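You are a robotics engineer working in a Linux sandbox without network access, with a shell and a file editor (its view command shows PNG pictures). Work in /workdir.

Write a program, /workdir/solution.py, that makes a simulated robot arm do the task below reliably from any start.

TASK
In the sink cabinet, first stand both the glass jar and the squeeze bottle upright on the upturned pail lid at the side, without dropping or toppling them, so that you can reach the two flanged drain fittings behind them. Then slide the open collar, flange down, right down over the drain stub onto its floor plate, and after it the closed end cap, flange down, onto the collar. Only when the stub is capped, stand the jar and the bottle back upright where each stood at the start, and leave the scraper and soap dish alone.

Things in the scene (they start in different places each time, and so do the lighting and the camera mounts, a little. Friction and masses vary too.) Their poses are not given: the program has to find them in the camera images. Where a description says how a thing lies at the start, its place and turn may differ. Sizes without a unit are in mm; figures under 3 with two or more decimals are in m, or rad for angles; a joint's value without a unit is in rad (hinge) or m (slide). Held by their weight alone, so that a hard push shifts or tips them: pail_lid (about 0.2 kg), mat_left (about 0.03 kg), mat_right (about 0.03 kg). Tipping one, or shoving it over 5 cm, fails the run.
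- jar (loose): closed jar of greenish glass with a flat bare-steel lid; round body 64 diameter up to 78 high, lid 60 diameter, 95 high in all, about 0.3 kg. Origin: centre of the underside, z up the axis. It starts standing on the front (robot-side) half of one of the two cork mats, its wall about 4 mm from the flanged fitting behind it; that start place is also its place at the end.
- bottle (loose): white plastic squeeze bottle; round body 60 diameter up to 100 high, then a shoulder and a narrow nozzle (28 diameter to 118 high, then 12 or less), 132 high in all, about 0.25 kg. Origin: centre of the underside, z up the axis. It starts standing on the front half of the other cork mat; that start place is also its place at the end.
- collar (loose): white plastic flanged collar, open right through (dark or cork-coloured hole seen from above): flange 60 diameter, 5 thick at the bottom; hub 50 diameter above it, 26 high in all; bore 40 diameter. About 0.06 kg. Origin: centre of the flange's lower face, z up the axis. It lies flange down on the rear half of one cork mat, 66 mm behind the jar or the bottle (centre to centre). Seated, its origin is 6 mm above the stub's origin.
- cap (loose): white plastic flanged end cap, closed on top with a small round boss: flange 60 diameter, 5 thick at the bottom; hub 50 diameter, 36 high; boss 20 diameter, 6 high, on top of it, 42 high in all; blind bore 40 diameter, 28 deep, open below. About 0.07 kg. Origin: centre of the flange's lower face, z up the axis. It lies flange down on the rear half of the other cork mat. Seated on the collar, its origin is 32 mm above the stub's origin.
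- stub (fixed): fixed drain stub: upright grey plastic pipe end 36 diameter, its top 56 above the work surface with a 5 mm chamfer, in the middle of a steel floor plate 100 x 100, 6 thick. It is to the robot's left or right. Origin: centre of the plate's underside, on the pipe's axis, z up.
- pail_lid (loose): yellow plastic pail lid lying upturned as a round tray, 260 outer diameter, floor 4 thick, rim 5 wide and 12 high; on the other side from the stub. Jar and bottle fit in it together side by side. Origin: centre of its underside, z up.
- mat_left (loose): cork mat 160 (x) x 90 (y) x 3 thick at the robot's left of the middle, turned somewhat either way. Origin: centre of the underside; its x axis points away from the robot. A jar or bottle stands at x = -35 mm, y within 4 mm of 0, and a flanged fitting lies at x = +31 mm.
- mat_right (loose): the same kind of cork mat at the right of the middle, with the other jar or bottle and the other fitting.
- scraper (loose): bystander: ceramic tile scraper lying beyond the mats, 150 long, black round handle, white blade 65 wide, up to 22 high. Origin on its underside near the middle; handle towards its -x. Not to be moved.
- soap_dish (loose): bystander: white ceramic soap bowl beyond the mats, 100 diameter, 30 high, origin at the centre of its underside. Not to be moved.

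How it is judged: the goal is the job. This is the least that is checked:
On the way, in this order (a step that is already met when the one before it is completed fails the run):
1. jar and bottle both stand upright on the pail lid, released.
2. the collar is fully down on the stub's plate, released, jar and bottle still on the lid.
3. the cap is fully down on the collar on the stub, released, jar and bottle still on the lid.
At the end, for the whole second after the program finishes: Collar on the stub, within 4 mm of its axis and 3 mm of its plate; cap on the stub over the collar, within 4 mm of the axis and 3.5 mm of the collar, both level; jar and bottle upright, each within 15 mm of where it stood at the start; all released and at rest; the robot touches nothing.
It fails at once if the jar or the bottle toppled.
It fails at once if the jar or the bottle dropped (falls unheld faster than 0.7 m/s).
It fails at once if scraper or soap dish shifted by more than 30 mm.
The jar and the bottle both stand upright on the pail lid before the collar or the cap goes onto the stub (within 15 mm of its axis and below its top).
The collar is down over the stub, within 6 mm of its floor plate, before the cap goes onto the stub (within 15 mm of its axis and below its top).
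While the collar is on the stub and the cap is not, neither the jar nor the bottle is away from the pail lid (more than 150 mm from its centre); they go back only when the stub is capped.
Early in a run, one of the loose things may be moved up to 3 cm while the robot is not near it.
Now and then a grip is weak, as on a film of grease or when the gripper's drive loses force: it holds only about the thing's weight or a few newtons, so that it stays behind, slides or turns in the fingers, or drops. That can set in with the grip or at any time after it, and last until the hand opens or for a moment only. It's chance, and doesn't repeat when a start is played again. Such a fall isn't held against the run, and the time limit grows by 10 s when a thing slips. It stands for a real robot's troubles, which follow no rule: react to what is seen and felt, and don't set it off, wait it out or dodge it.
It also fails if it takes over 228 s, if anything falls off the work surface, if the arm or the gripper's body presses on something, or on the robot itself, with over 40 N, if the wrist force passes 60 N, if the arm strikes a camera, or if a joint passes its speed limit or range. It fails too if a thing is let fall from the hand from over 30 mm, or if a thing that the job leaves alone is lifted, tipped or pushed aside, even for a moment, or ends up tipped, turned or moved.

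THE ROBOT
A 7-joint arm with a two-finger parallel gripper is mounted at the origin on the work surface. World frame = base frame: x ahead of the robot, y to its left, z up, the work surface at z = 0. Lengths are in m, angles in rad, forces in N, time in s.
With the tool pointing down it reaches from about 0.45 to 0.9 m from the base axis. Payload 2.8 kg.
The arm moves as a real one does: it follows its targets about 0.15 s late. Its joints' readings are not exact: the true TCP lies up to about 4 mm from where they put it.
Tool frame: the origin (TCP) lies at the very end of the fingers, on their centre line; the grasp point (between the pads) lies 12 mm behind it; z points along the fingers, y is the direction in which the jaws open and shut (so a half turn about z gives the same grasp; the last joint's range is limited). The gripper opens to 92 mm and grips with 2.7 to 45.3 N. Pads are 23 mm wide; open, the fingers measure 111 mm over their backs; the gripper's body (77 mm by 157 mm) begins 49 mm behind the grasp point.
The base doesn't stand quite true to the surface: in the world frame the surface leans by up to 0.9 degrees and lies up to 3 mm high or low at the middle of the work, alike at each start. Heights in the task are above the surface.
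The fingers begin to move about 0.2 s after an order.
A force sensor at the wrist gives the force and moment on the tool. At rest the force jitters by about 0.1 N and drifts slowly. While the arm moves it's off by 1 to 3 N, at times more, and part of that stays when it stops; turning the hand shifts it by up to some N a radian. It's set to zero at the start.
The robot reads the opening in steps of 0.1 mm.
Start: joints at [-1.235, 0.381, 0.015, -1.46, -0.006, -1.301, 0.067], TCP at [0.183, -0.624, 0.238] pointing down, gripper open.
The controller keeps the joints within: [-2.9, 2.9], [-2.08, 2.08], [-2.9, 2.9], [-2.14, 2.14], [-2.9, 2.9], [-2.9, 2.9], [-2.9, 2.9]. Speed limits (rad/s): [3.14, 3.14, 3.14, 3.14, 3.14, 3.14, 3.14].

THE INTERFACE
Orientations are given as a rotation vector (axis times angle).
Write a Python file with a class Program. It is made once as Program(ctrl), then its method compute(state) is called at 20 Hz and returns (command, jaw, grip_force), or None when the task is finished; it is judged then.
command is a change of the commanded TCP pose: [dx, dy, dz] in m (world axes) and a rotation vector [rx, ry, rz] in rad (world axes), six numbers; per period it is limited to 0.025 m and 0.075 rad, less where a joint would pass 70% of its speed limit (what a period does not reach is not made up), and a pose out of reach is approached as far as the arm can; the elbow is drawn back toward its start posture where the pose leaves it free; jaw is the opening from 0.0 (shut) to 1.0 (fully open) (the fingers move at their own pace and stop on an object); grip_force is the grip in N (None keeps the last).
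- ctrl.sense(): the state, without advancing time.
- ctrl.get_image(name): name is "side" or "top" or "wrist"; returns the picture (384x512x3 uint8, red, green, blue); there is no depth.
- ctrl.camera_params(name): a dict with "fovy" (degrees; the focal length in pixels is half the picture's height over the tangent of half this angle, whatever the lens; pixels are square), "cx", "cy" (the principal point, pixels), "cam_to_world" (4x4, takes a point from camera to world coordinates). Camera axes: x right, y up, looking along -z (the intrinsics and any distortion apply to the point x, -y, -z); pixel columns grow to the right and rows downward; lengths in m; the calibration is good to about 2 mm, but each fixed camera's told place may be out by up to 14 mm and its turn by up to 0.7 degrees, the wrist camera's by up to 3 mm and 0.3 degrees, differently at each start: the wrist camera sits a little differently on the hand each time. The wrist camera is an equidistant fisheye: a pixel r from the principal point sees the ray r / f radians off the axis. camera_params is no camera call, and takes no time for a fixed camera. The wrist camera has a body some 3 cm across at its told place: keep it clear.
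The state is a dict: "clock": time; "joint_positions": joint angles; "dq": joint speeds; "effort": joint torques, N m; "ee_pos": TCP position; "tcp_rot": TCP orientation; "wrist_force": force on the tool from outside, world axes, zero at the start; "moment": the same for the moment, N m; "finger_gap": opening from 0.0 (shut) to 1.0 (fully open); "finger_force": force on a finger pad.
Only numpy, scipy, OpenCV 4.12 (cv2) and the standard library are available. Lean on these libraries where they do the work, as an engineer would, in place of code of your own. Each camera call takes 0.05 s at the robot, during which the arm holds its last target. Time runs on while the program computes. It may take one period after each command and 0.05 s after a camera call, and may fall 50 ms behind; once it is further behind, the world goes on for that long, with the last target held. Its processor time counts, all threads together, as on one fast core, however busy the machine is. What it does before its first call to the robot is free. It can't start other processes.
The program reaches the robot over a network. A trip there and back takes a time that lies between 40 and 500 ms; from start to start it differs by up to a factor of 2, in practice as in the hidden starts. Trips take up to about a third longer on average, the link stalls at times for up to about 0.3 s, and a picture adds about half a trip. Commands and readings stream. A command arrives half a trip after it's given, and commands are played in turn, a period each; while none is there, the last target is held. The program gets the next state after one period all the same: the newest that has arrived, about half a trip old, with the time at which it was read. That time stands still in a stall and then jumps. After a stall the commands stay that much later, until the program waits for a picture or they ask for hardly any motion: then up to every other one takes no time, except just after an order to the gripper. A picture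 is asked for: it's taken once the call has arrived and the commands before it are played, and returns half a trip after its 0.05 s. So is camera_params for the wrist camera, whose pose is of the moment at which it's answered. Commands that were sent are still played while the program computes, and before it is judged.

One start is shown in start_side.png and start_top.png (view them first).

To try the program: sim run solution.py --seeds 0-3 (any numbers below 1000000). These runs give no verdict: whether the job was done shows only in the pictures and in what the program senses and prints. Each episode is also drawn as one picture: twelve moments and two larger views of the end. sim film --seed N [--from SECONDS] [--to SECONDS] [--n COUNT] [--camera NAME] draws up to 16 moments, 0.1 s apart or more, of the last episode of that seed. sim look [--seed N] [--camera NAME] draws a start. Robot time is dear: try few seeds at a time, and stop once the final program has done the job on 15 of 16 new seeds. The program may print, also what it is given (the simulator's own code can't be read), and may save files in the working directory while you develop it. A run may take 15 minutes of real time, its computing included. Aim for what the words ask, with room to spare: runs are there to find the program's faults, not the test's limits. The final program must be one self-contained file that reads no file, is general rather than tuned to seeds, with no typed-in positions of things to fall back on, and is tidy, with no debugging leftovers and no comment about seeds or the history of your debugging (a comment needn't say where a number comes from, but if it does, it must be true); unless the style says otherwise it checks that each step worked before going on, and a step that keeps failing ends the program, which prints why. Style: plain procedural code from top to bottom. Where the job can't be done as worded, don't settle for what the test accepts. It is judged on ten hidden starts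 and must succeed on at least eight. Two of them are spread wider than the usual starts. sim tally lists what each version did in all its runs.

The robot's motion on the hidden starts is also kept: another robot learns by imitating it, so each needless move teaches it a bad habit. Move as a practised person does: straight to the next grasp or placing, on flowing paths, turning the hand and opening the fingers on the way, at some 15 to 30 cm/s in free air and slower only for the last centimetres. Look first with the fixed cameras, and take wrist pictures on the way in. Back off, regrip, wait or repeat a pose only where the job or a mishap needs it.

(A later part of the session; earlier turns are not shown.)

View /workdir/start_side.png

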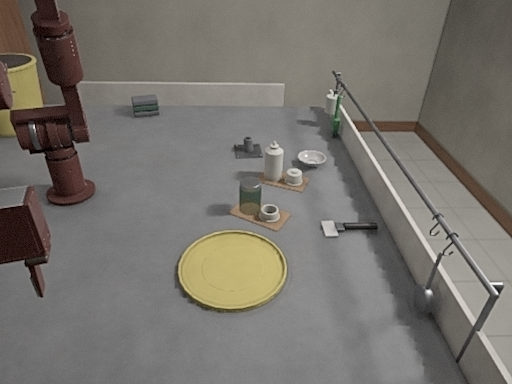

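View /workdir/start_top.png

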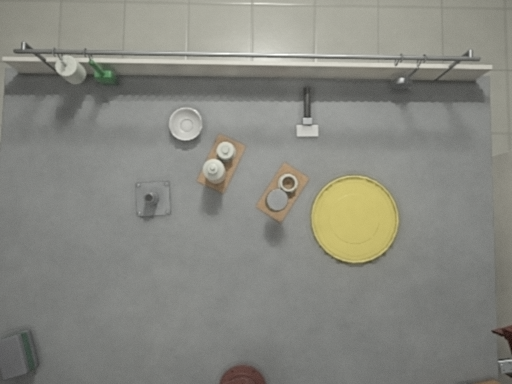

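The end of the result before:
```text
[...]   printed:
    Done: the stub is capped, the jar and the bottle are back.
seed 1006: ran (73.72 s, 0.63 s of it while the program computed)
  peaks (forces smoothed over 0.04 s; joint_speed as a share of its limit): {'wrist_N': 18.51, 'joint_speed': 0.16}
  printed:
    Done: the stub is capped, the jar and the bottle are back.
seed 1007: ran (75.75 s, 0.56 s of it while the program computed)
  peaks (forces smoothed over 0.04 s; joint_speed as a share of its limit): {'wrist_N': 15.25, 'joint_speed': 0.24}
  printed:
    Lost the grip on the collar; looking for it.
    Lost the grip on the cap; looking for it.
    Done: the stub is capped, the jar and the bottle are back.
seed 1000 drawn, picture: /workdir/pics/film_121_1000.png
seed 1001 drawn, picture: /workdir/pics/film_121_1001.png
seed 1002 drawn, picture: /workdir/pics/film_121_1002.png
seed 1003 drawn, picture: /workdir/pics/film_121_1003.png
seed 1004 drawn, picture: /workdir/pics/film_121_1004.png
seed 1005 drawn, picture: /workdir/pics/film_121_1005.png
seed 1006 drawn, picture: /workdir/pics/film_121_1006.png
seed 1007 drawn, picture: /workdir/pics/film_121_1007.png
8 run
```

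```bash
cd /workdir; sim run solution.py --seeds 1008-1015 | tee final2.txt; cat > ends.py <<'E'
import cv2,glob,numpy as np,sys
out=[]
for s in range(int(sys.argv[1]),int(sys.argv[1])+8):
    im=cv2.imread(sorted(glob.glob(f'pics/film_*_{s}.png'))[-1])
    z=lambda a:cv2.resize(a,(440,330),interpolation=cv2.INTER_CUBIC)
    t=np.hstack([z(im[30:180,70:270]),z(im[480:630,970:1170])]);cv2.putText(t,str(s),(5,22),0,.7,(0,255,255),2);out.append(t)
cv2.imwrite(sys.argv[2],np.vstack([np.hstack(out[i:i+2]) for i in range(0,8,2)]))
E
python3 ends.py 1000 e1.png; python3 ends.py 1008 e2.png
```

View /workdir/e1.png

View /workdir/e2.png

```text
seed 1008: ran (77.46 s, 0.47 s of it while the program computed)
  peaks (forces smoothed over 0.04 s; joint_speed as a share of its limit): {'wrist_N': 19.29, 'joint_speed': 0.2}
  printed:
    Lost the grip on the cap; looking for it.
    Done: the stub is capped, the jar and the bottle are back.
seed 1009: ran (70.98 s, 0.42 s of it while the program computed)
  peaks (forces smoothed over 0.04 s; joint_speed as a share of its limit): {'wrist_N': 13.76, 'joint_speed': 0.19}
  printed:
    Done: the stub is capped, the jar and the bottle are back.
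seed 1010: ran (77.59 s, 0.57 s of it while the program computed)
  peaks (forces smoothed over 0.04 s; joint_speed as a share of its limit): {'wrist_N': 19.46, 'joint_speed': 0.32}
  printed:
    Done: the stub is capped, the jar and the bottle are back.
seed 1011: ran (66.72 s, 0.72 s of it while the program computed)
  peaks (forces smoothed over 0.04 s; joint_speed as a share of its limit): {'wrist_N': 16.29, 'joint_speed': 0.22}
  printed:
    Done: the stub is capped, the jar and the bottle are back.
seed 1012: ran (74.1 s, 0.31 s of it while the program computed)
  peaks (forces smoothed over 0.04 s; joint_speed as a share of its limit): {'wrist_N': 24.81, 'joint_speed': 0.21}
  printed:
    Done: the stub is capped, the jar and the bottle are back.
seed 1013: ran (69.84 s, 0.37 s of it while the program computed)
  peaks (forces smoothed over 0.04 s; joint_speed as a share of its limit): {'wrist_N': 12.61, 'joint_speed': 0.17}
  printed:
    Done: the stub is capped, the jar and the bottle are back.
seed 1014: ran (72.31 s, 0.64 s of it while the program computed)
  peaks (forces smoothed over 0.04 s; joint_speed as a share of its limit): {'wrist_N': 24.96, 'joint_speed': 0.21}
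  printed:
    Done: the stub is capped, the jar and the bottle are back.
seed 1015: ran (69.52 s, 0.62 s of it while the program computed)
  peaks (forces smoothed over 0.04 s; joint_speed as a share of its limit): {'wrist_N': 30.56, 'joint_speed': 0.17}
  printed:
    Done: the stub is capped, the jar and the bottle are back.
seed 1008 drawn, picture: /workdir/pics/film_129_1008.png
seed 1009 drawn, picture: /workdir/pics/film_129_1009.png
seed 1010 drawn, picture: /workdir/pics/film_129_1010.png
seed 1011 drawn, picture: /workdir/pics/film_129_1011.png
seed 1012 drawn, picture: /workdir/pics/film_129_1012.png
seed 1013 drawn, picture: /workdir/pics/film_129_1013.png
seed 1014 drawn, picture: /workdir/pics/film_129_1014.png
seed 1015 drawn, picture: /workdir/pics/film_129_1015.png
8 run
```

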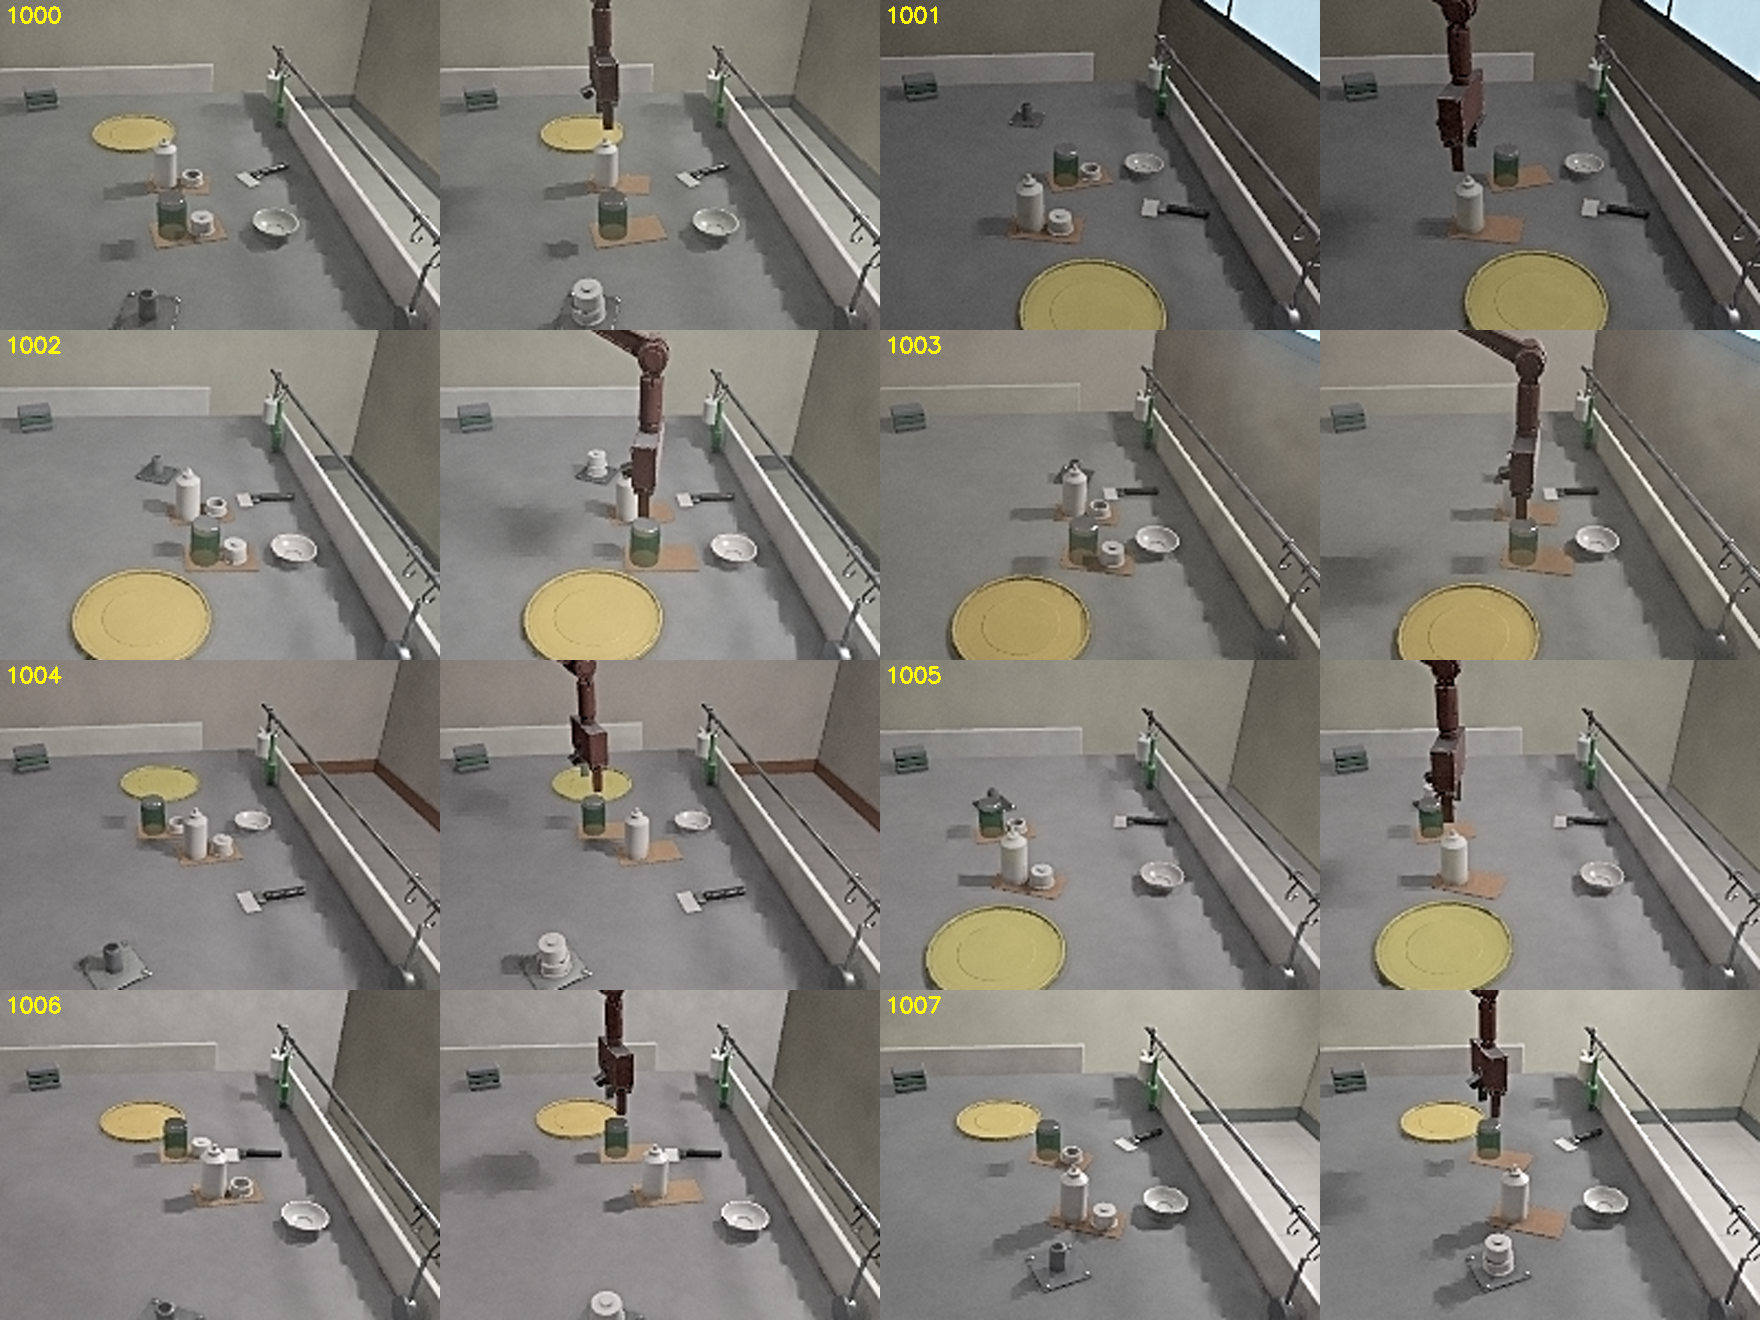

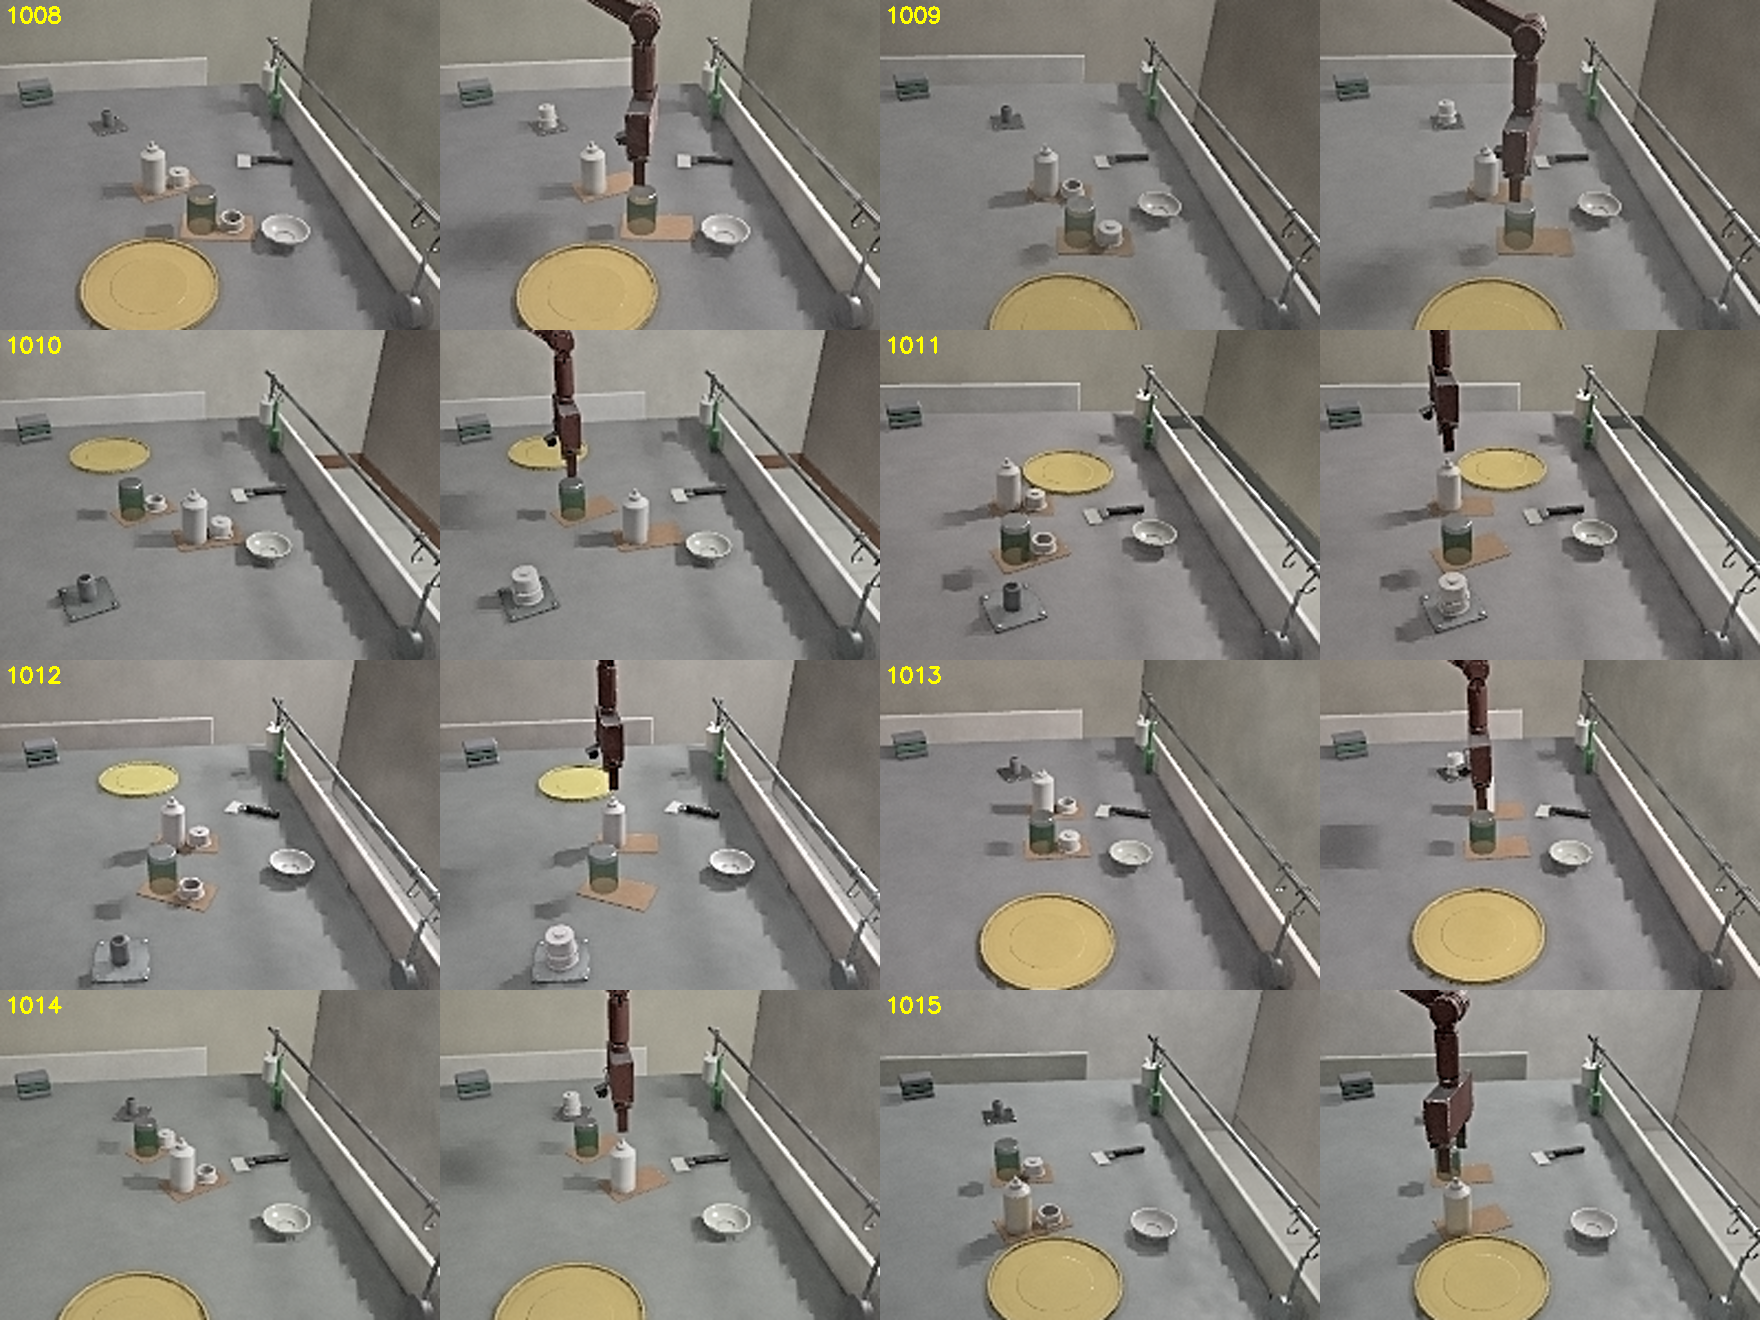

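```bash
cd /workdir; python3 - <<'E'
import cv2,glob,numpy as np
o=[]
for s in (1001,1003,1005,1015):
    im=cv2.imread(sorted(glob.glob(f'pics/film_*_{s}.png'))[-1]);t=im[675:].copy();cv2.putText(t,str(s),(5,45),0,.8,(0,255,255),2);o.append(t)
cv2.imwrite('e1.png',cv2.resize(np.vstack([np.hstack(o[:2]),np.hstack(o[2:])]),None,fx=.8,fy=.8))
E
a=$(sim film --seed 1007 --from 25 --to 55 --n 16 --camera wrist | awk '{print $2}'); b=$(sim film --seed 1008 --from 37 --to 52 --n 16 --camera wrist| awk '{print $2}'); python3 -c "
import cv2,numpy as np
cv2.imwrite('e2.png',cv2.resize(np.hstack([cv2.imread('$a'),cv2.imread('$b')]),(2000,750),interpolation=cv2.INTER_AREA))"; sim tally | tail -8; md5sum solution.py; grep -n -i -E 'seed|debug|open\(|pickle' solution.py
```

View /workdir/e1.png

View /workdir/e2.png

```text
version 7, dev.py: 8 runs, on seeds 2,7,10,12-15,19; peak wrist force 24 N, highest fall 0 mm, largest shift of a thing to be left alone 4 mm
version 8, inj.py: 4 runs, on seeds 16-18,20; peak wrist force 35 N, highest fall 48 mm, largest shift of a thing to be left alone 414 mm
version 9, inj.py: 2 runs, on seeds 18,20; peak wrist force 41 N, highest fall 56 mm, largest shift of a thing to be left alone 378 mm
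version 10, probe.py: 48 runs, on seeds 24-71; peak wrist force 0 N, highest fall 0 mm, largest shift of a thing to be left alone 0 mm
version 11, dev.py: 8 runs, on seeds 24,37,41,44,54-55,58,67; peak wrist force 26 N, highest fall 0 mm, largest shift of a thing to be left alone 3 mm
version 12, inj.py: 2 runs, on seeds 21-22; peak wrist force 47 N, highest fall 24 mm, largest shift of a thing to be left alone 565 mm
version 13, inj.py: 1 runs, on seeds 22; peak wrist force 26 N, highest fall 21 mm, largest shift of a thing to be left alone 2 mm
version 14, solution.py as it stands: 16 runs, on seeds 1000-1015; peak wrist force 31 N, highest fall 0 mm, largest shift of a thing to be left alone 4 mm
8ee34c4164f215496273111097fb4de5  solution.py
```

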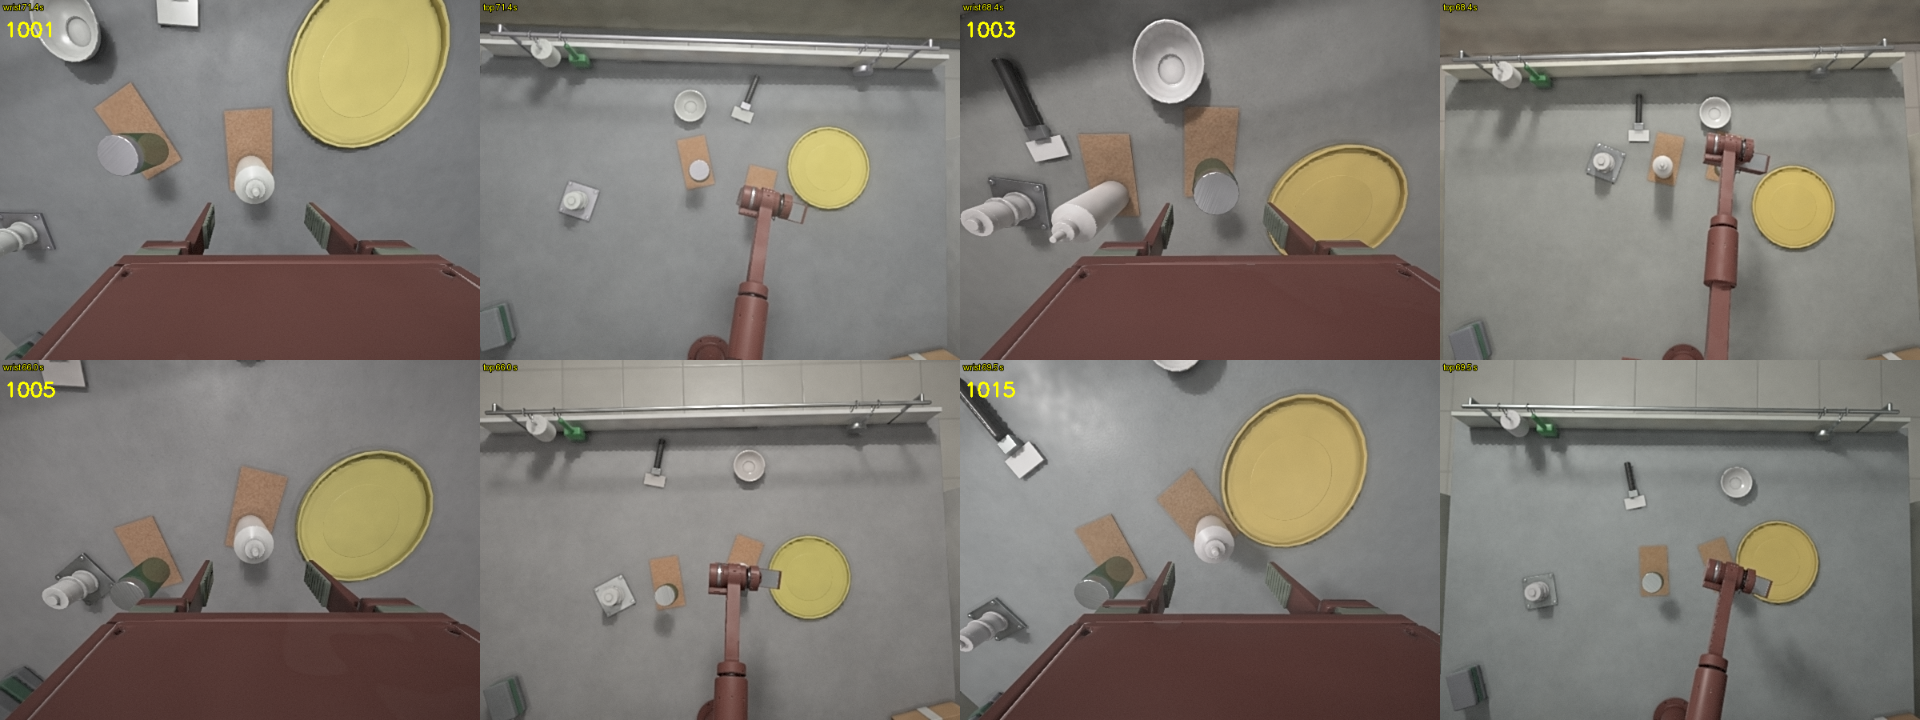

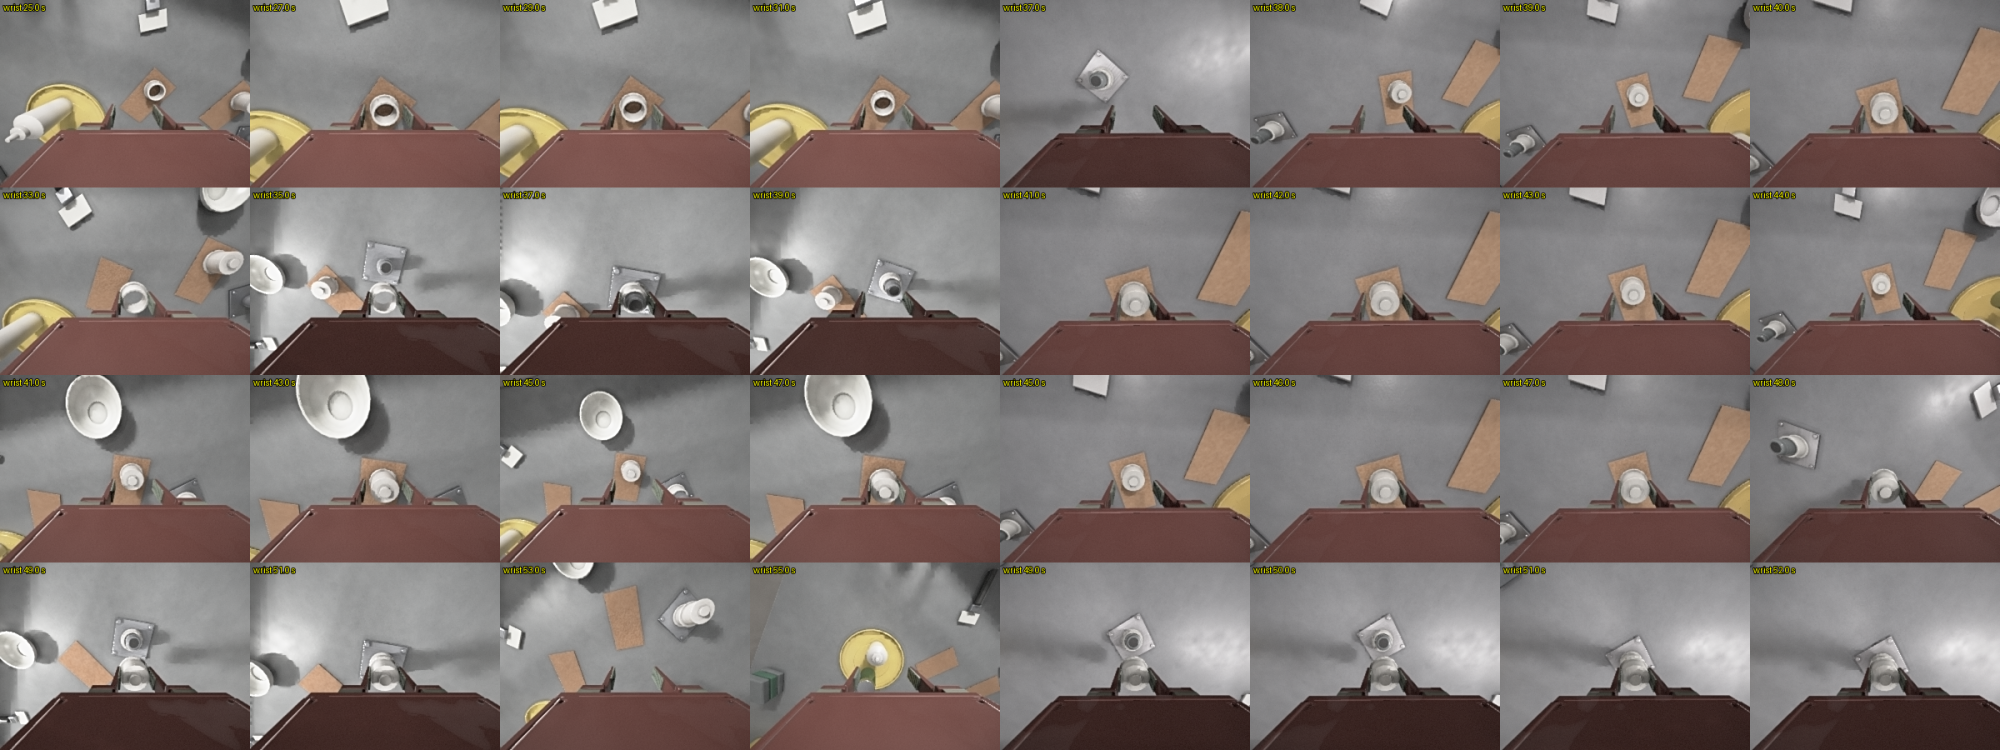

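```bash
cd /workdir && md5sum solution.py && python3 -c "import ast;ast.parse(open('solution.py').read());print('parses')" && sim tally | tail -20
```

```text
8ee34c4164f215496273111097fb4de5  solution.py
parses
versions 1-2: 26 runs
version 3, probe.py: 2 runs, on seeds 0,11; peak wrist force 1 N, highest fall 0 mm, largest shift of a thing to be left alone 0 mm
version 4, dev.py: 2 runs, on seeds 0,11; peak wrist force 30 N, highest fall 0 mm, largest shift of a thing to be left alone 2 mm
version 5, dev.py: 4 runs, on seeds 1-4; peak wrist force 37 N, highest fall 0 mm, largest shift of a thing to be left alone 550 mm
version 6, dev.py: 6 runs, on seeds 5-10; peak wrist force 23 N, highest fall 1 mm, largest shift of a thing to be left alone 241 mm
version 7, dev.py: 8 runs, on seeds 2,7,10,12-15,19; peak wrist force 24 N, highest fall 0 mm, largest shift of a thing to be left alone 4 mm
version 8, inj.py: 4 runs, on seeds 16-18,20; peak wrist force 35 N, highest fall 48 mm, largest shift of a thing to be left alone 414 mm
version 9, inj.py: 2 runs, on seeds 18,20; peak wrist force 41 N, highest fall 56 mm, largest shift of a thing to be left alone 378 mm
version 10, probe.py: 48 runs, on seeds 24-71; peak wrist force 0 N, highest fall 0 mm, largest shift of a thing to be left alone 0 mm
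version 11, dev.py: 8 runs, on seeds 24,37,41,44,54-55,58,67; peak wrist force 26 N, highest fall 0 mm, largest shift of a thing to be left alone 3 mm
version 12, inj.py: 2 runs, on seeds 21-22; peak wrist force 47 N, highest fall 24 mm, largest shift of a thing to be left alone 565 mm
version 13, inj.py: 1 runs, on seeds 22; peak wrist force 26 N, highest fall 21 mm, largest shift of a thing to be left alone 2 mm
version 14, solution.py as it stands: 16 runs, on seeds 1000-1015; peak wrist force 31 N, highest fall 0 mm, largest shift of a thing to be left alone 4 mm
```

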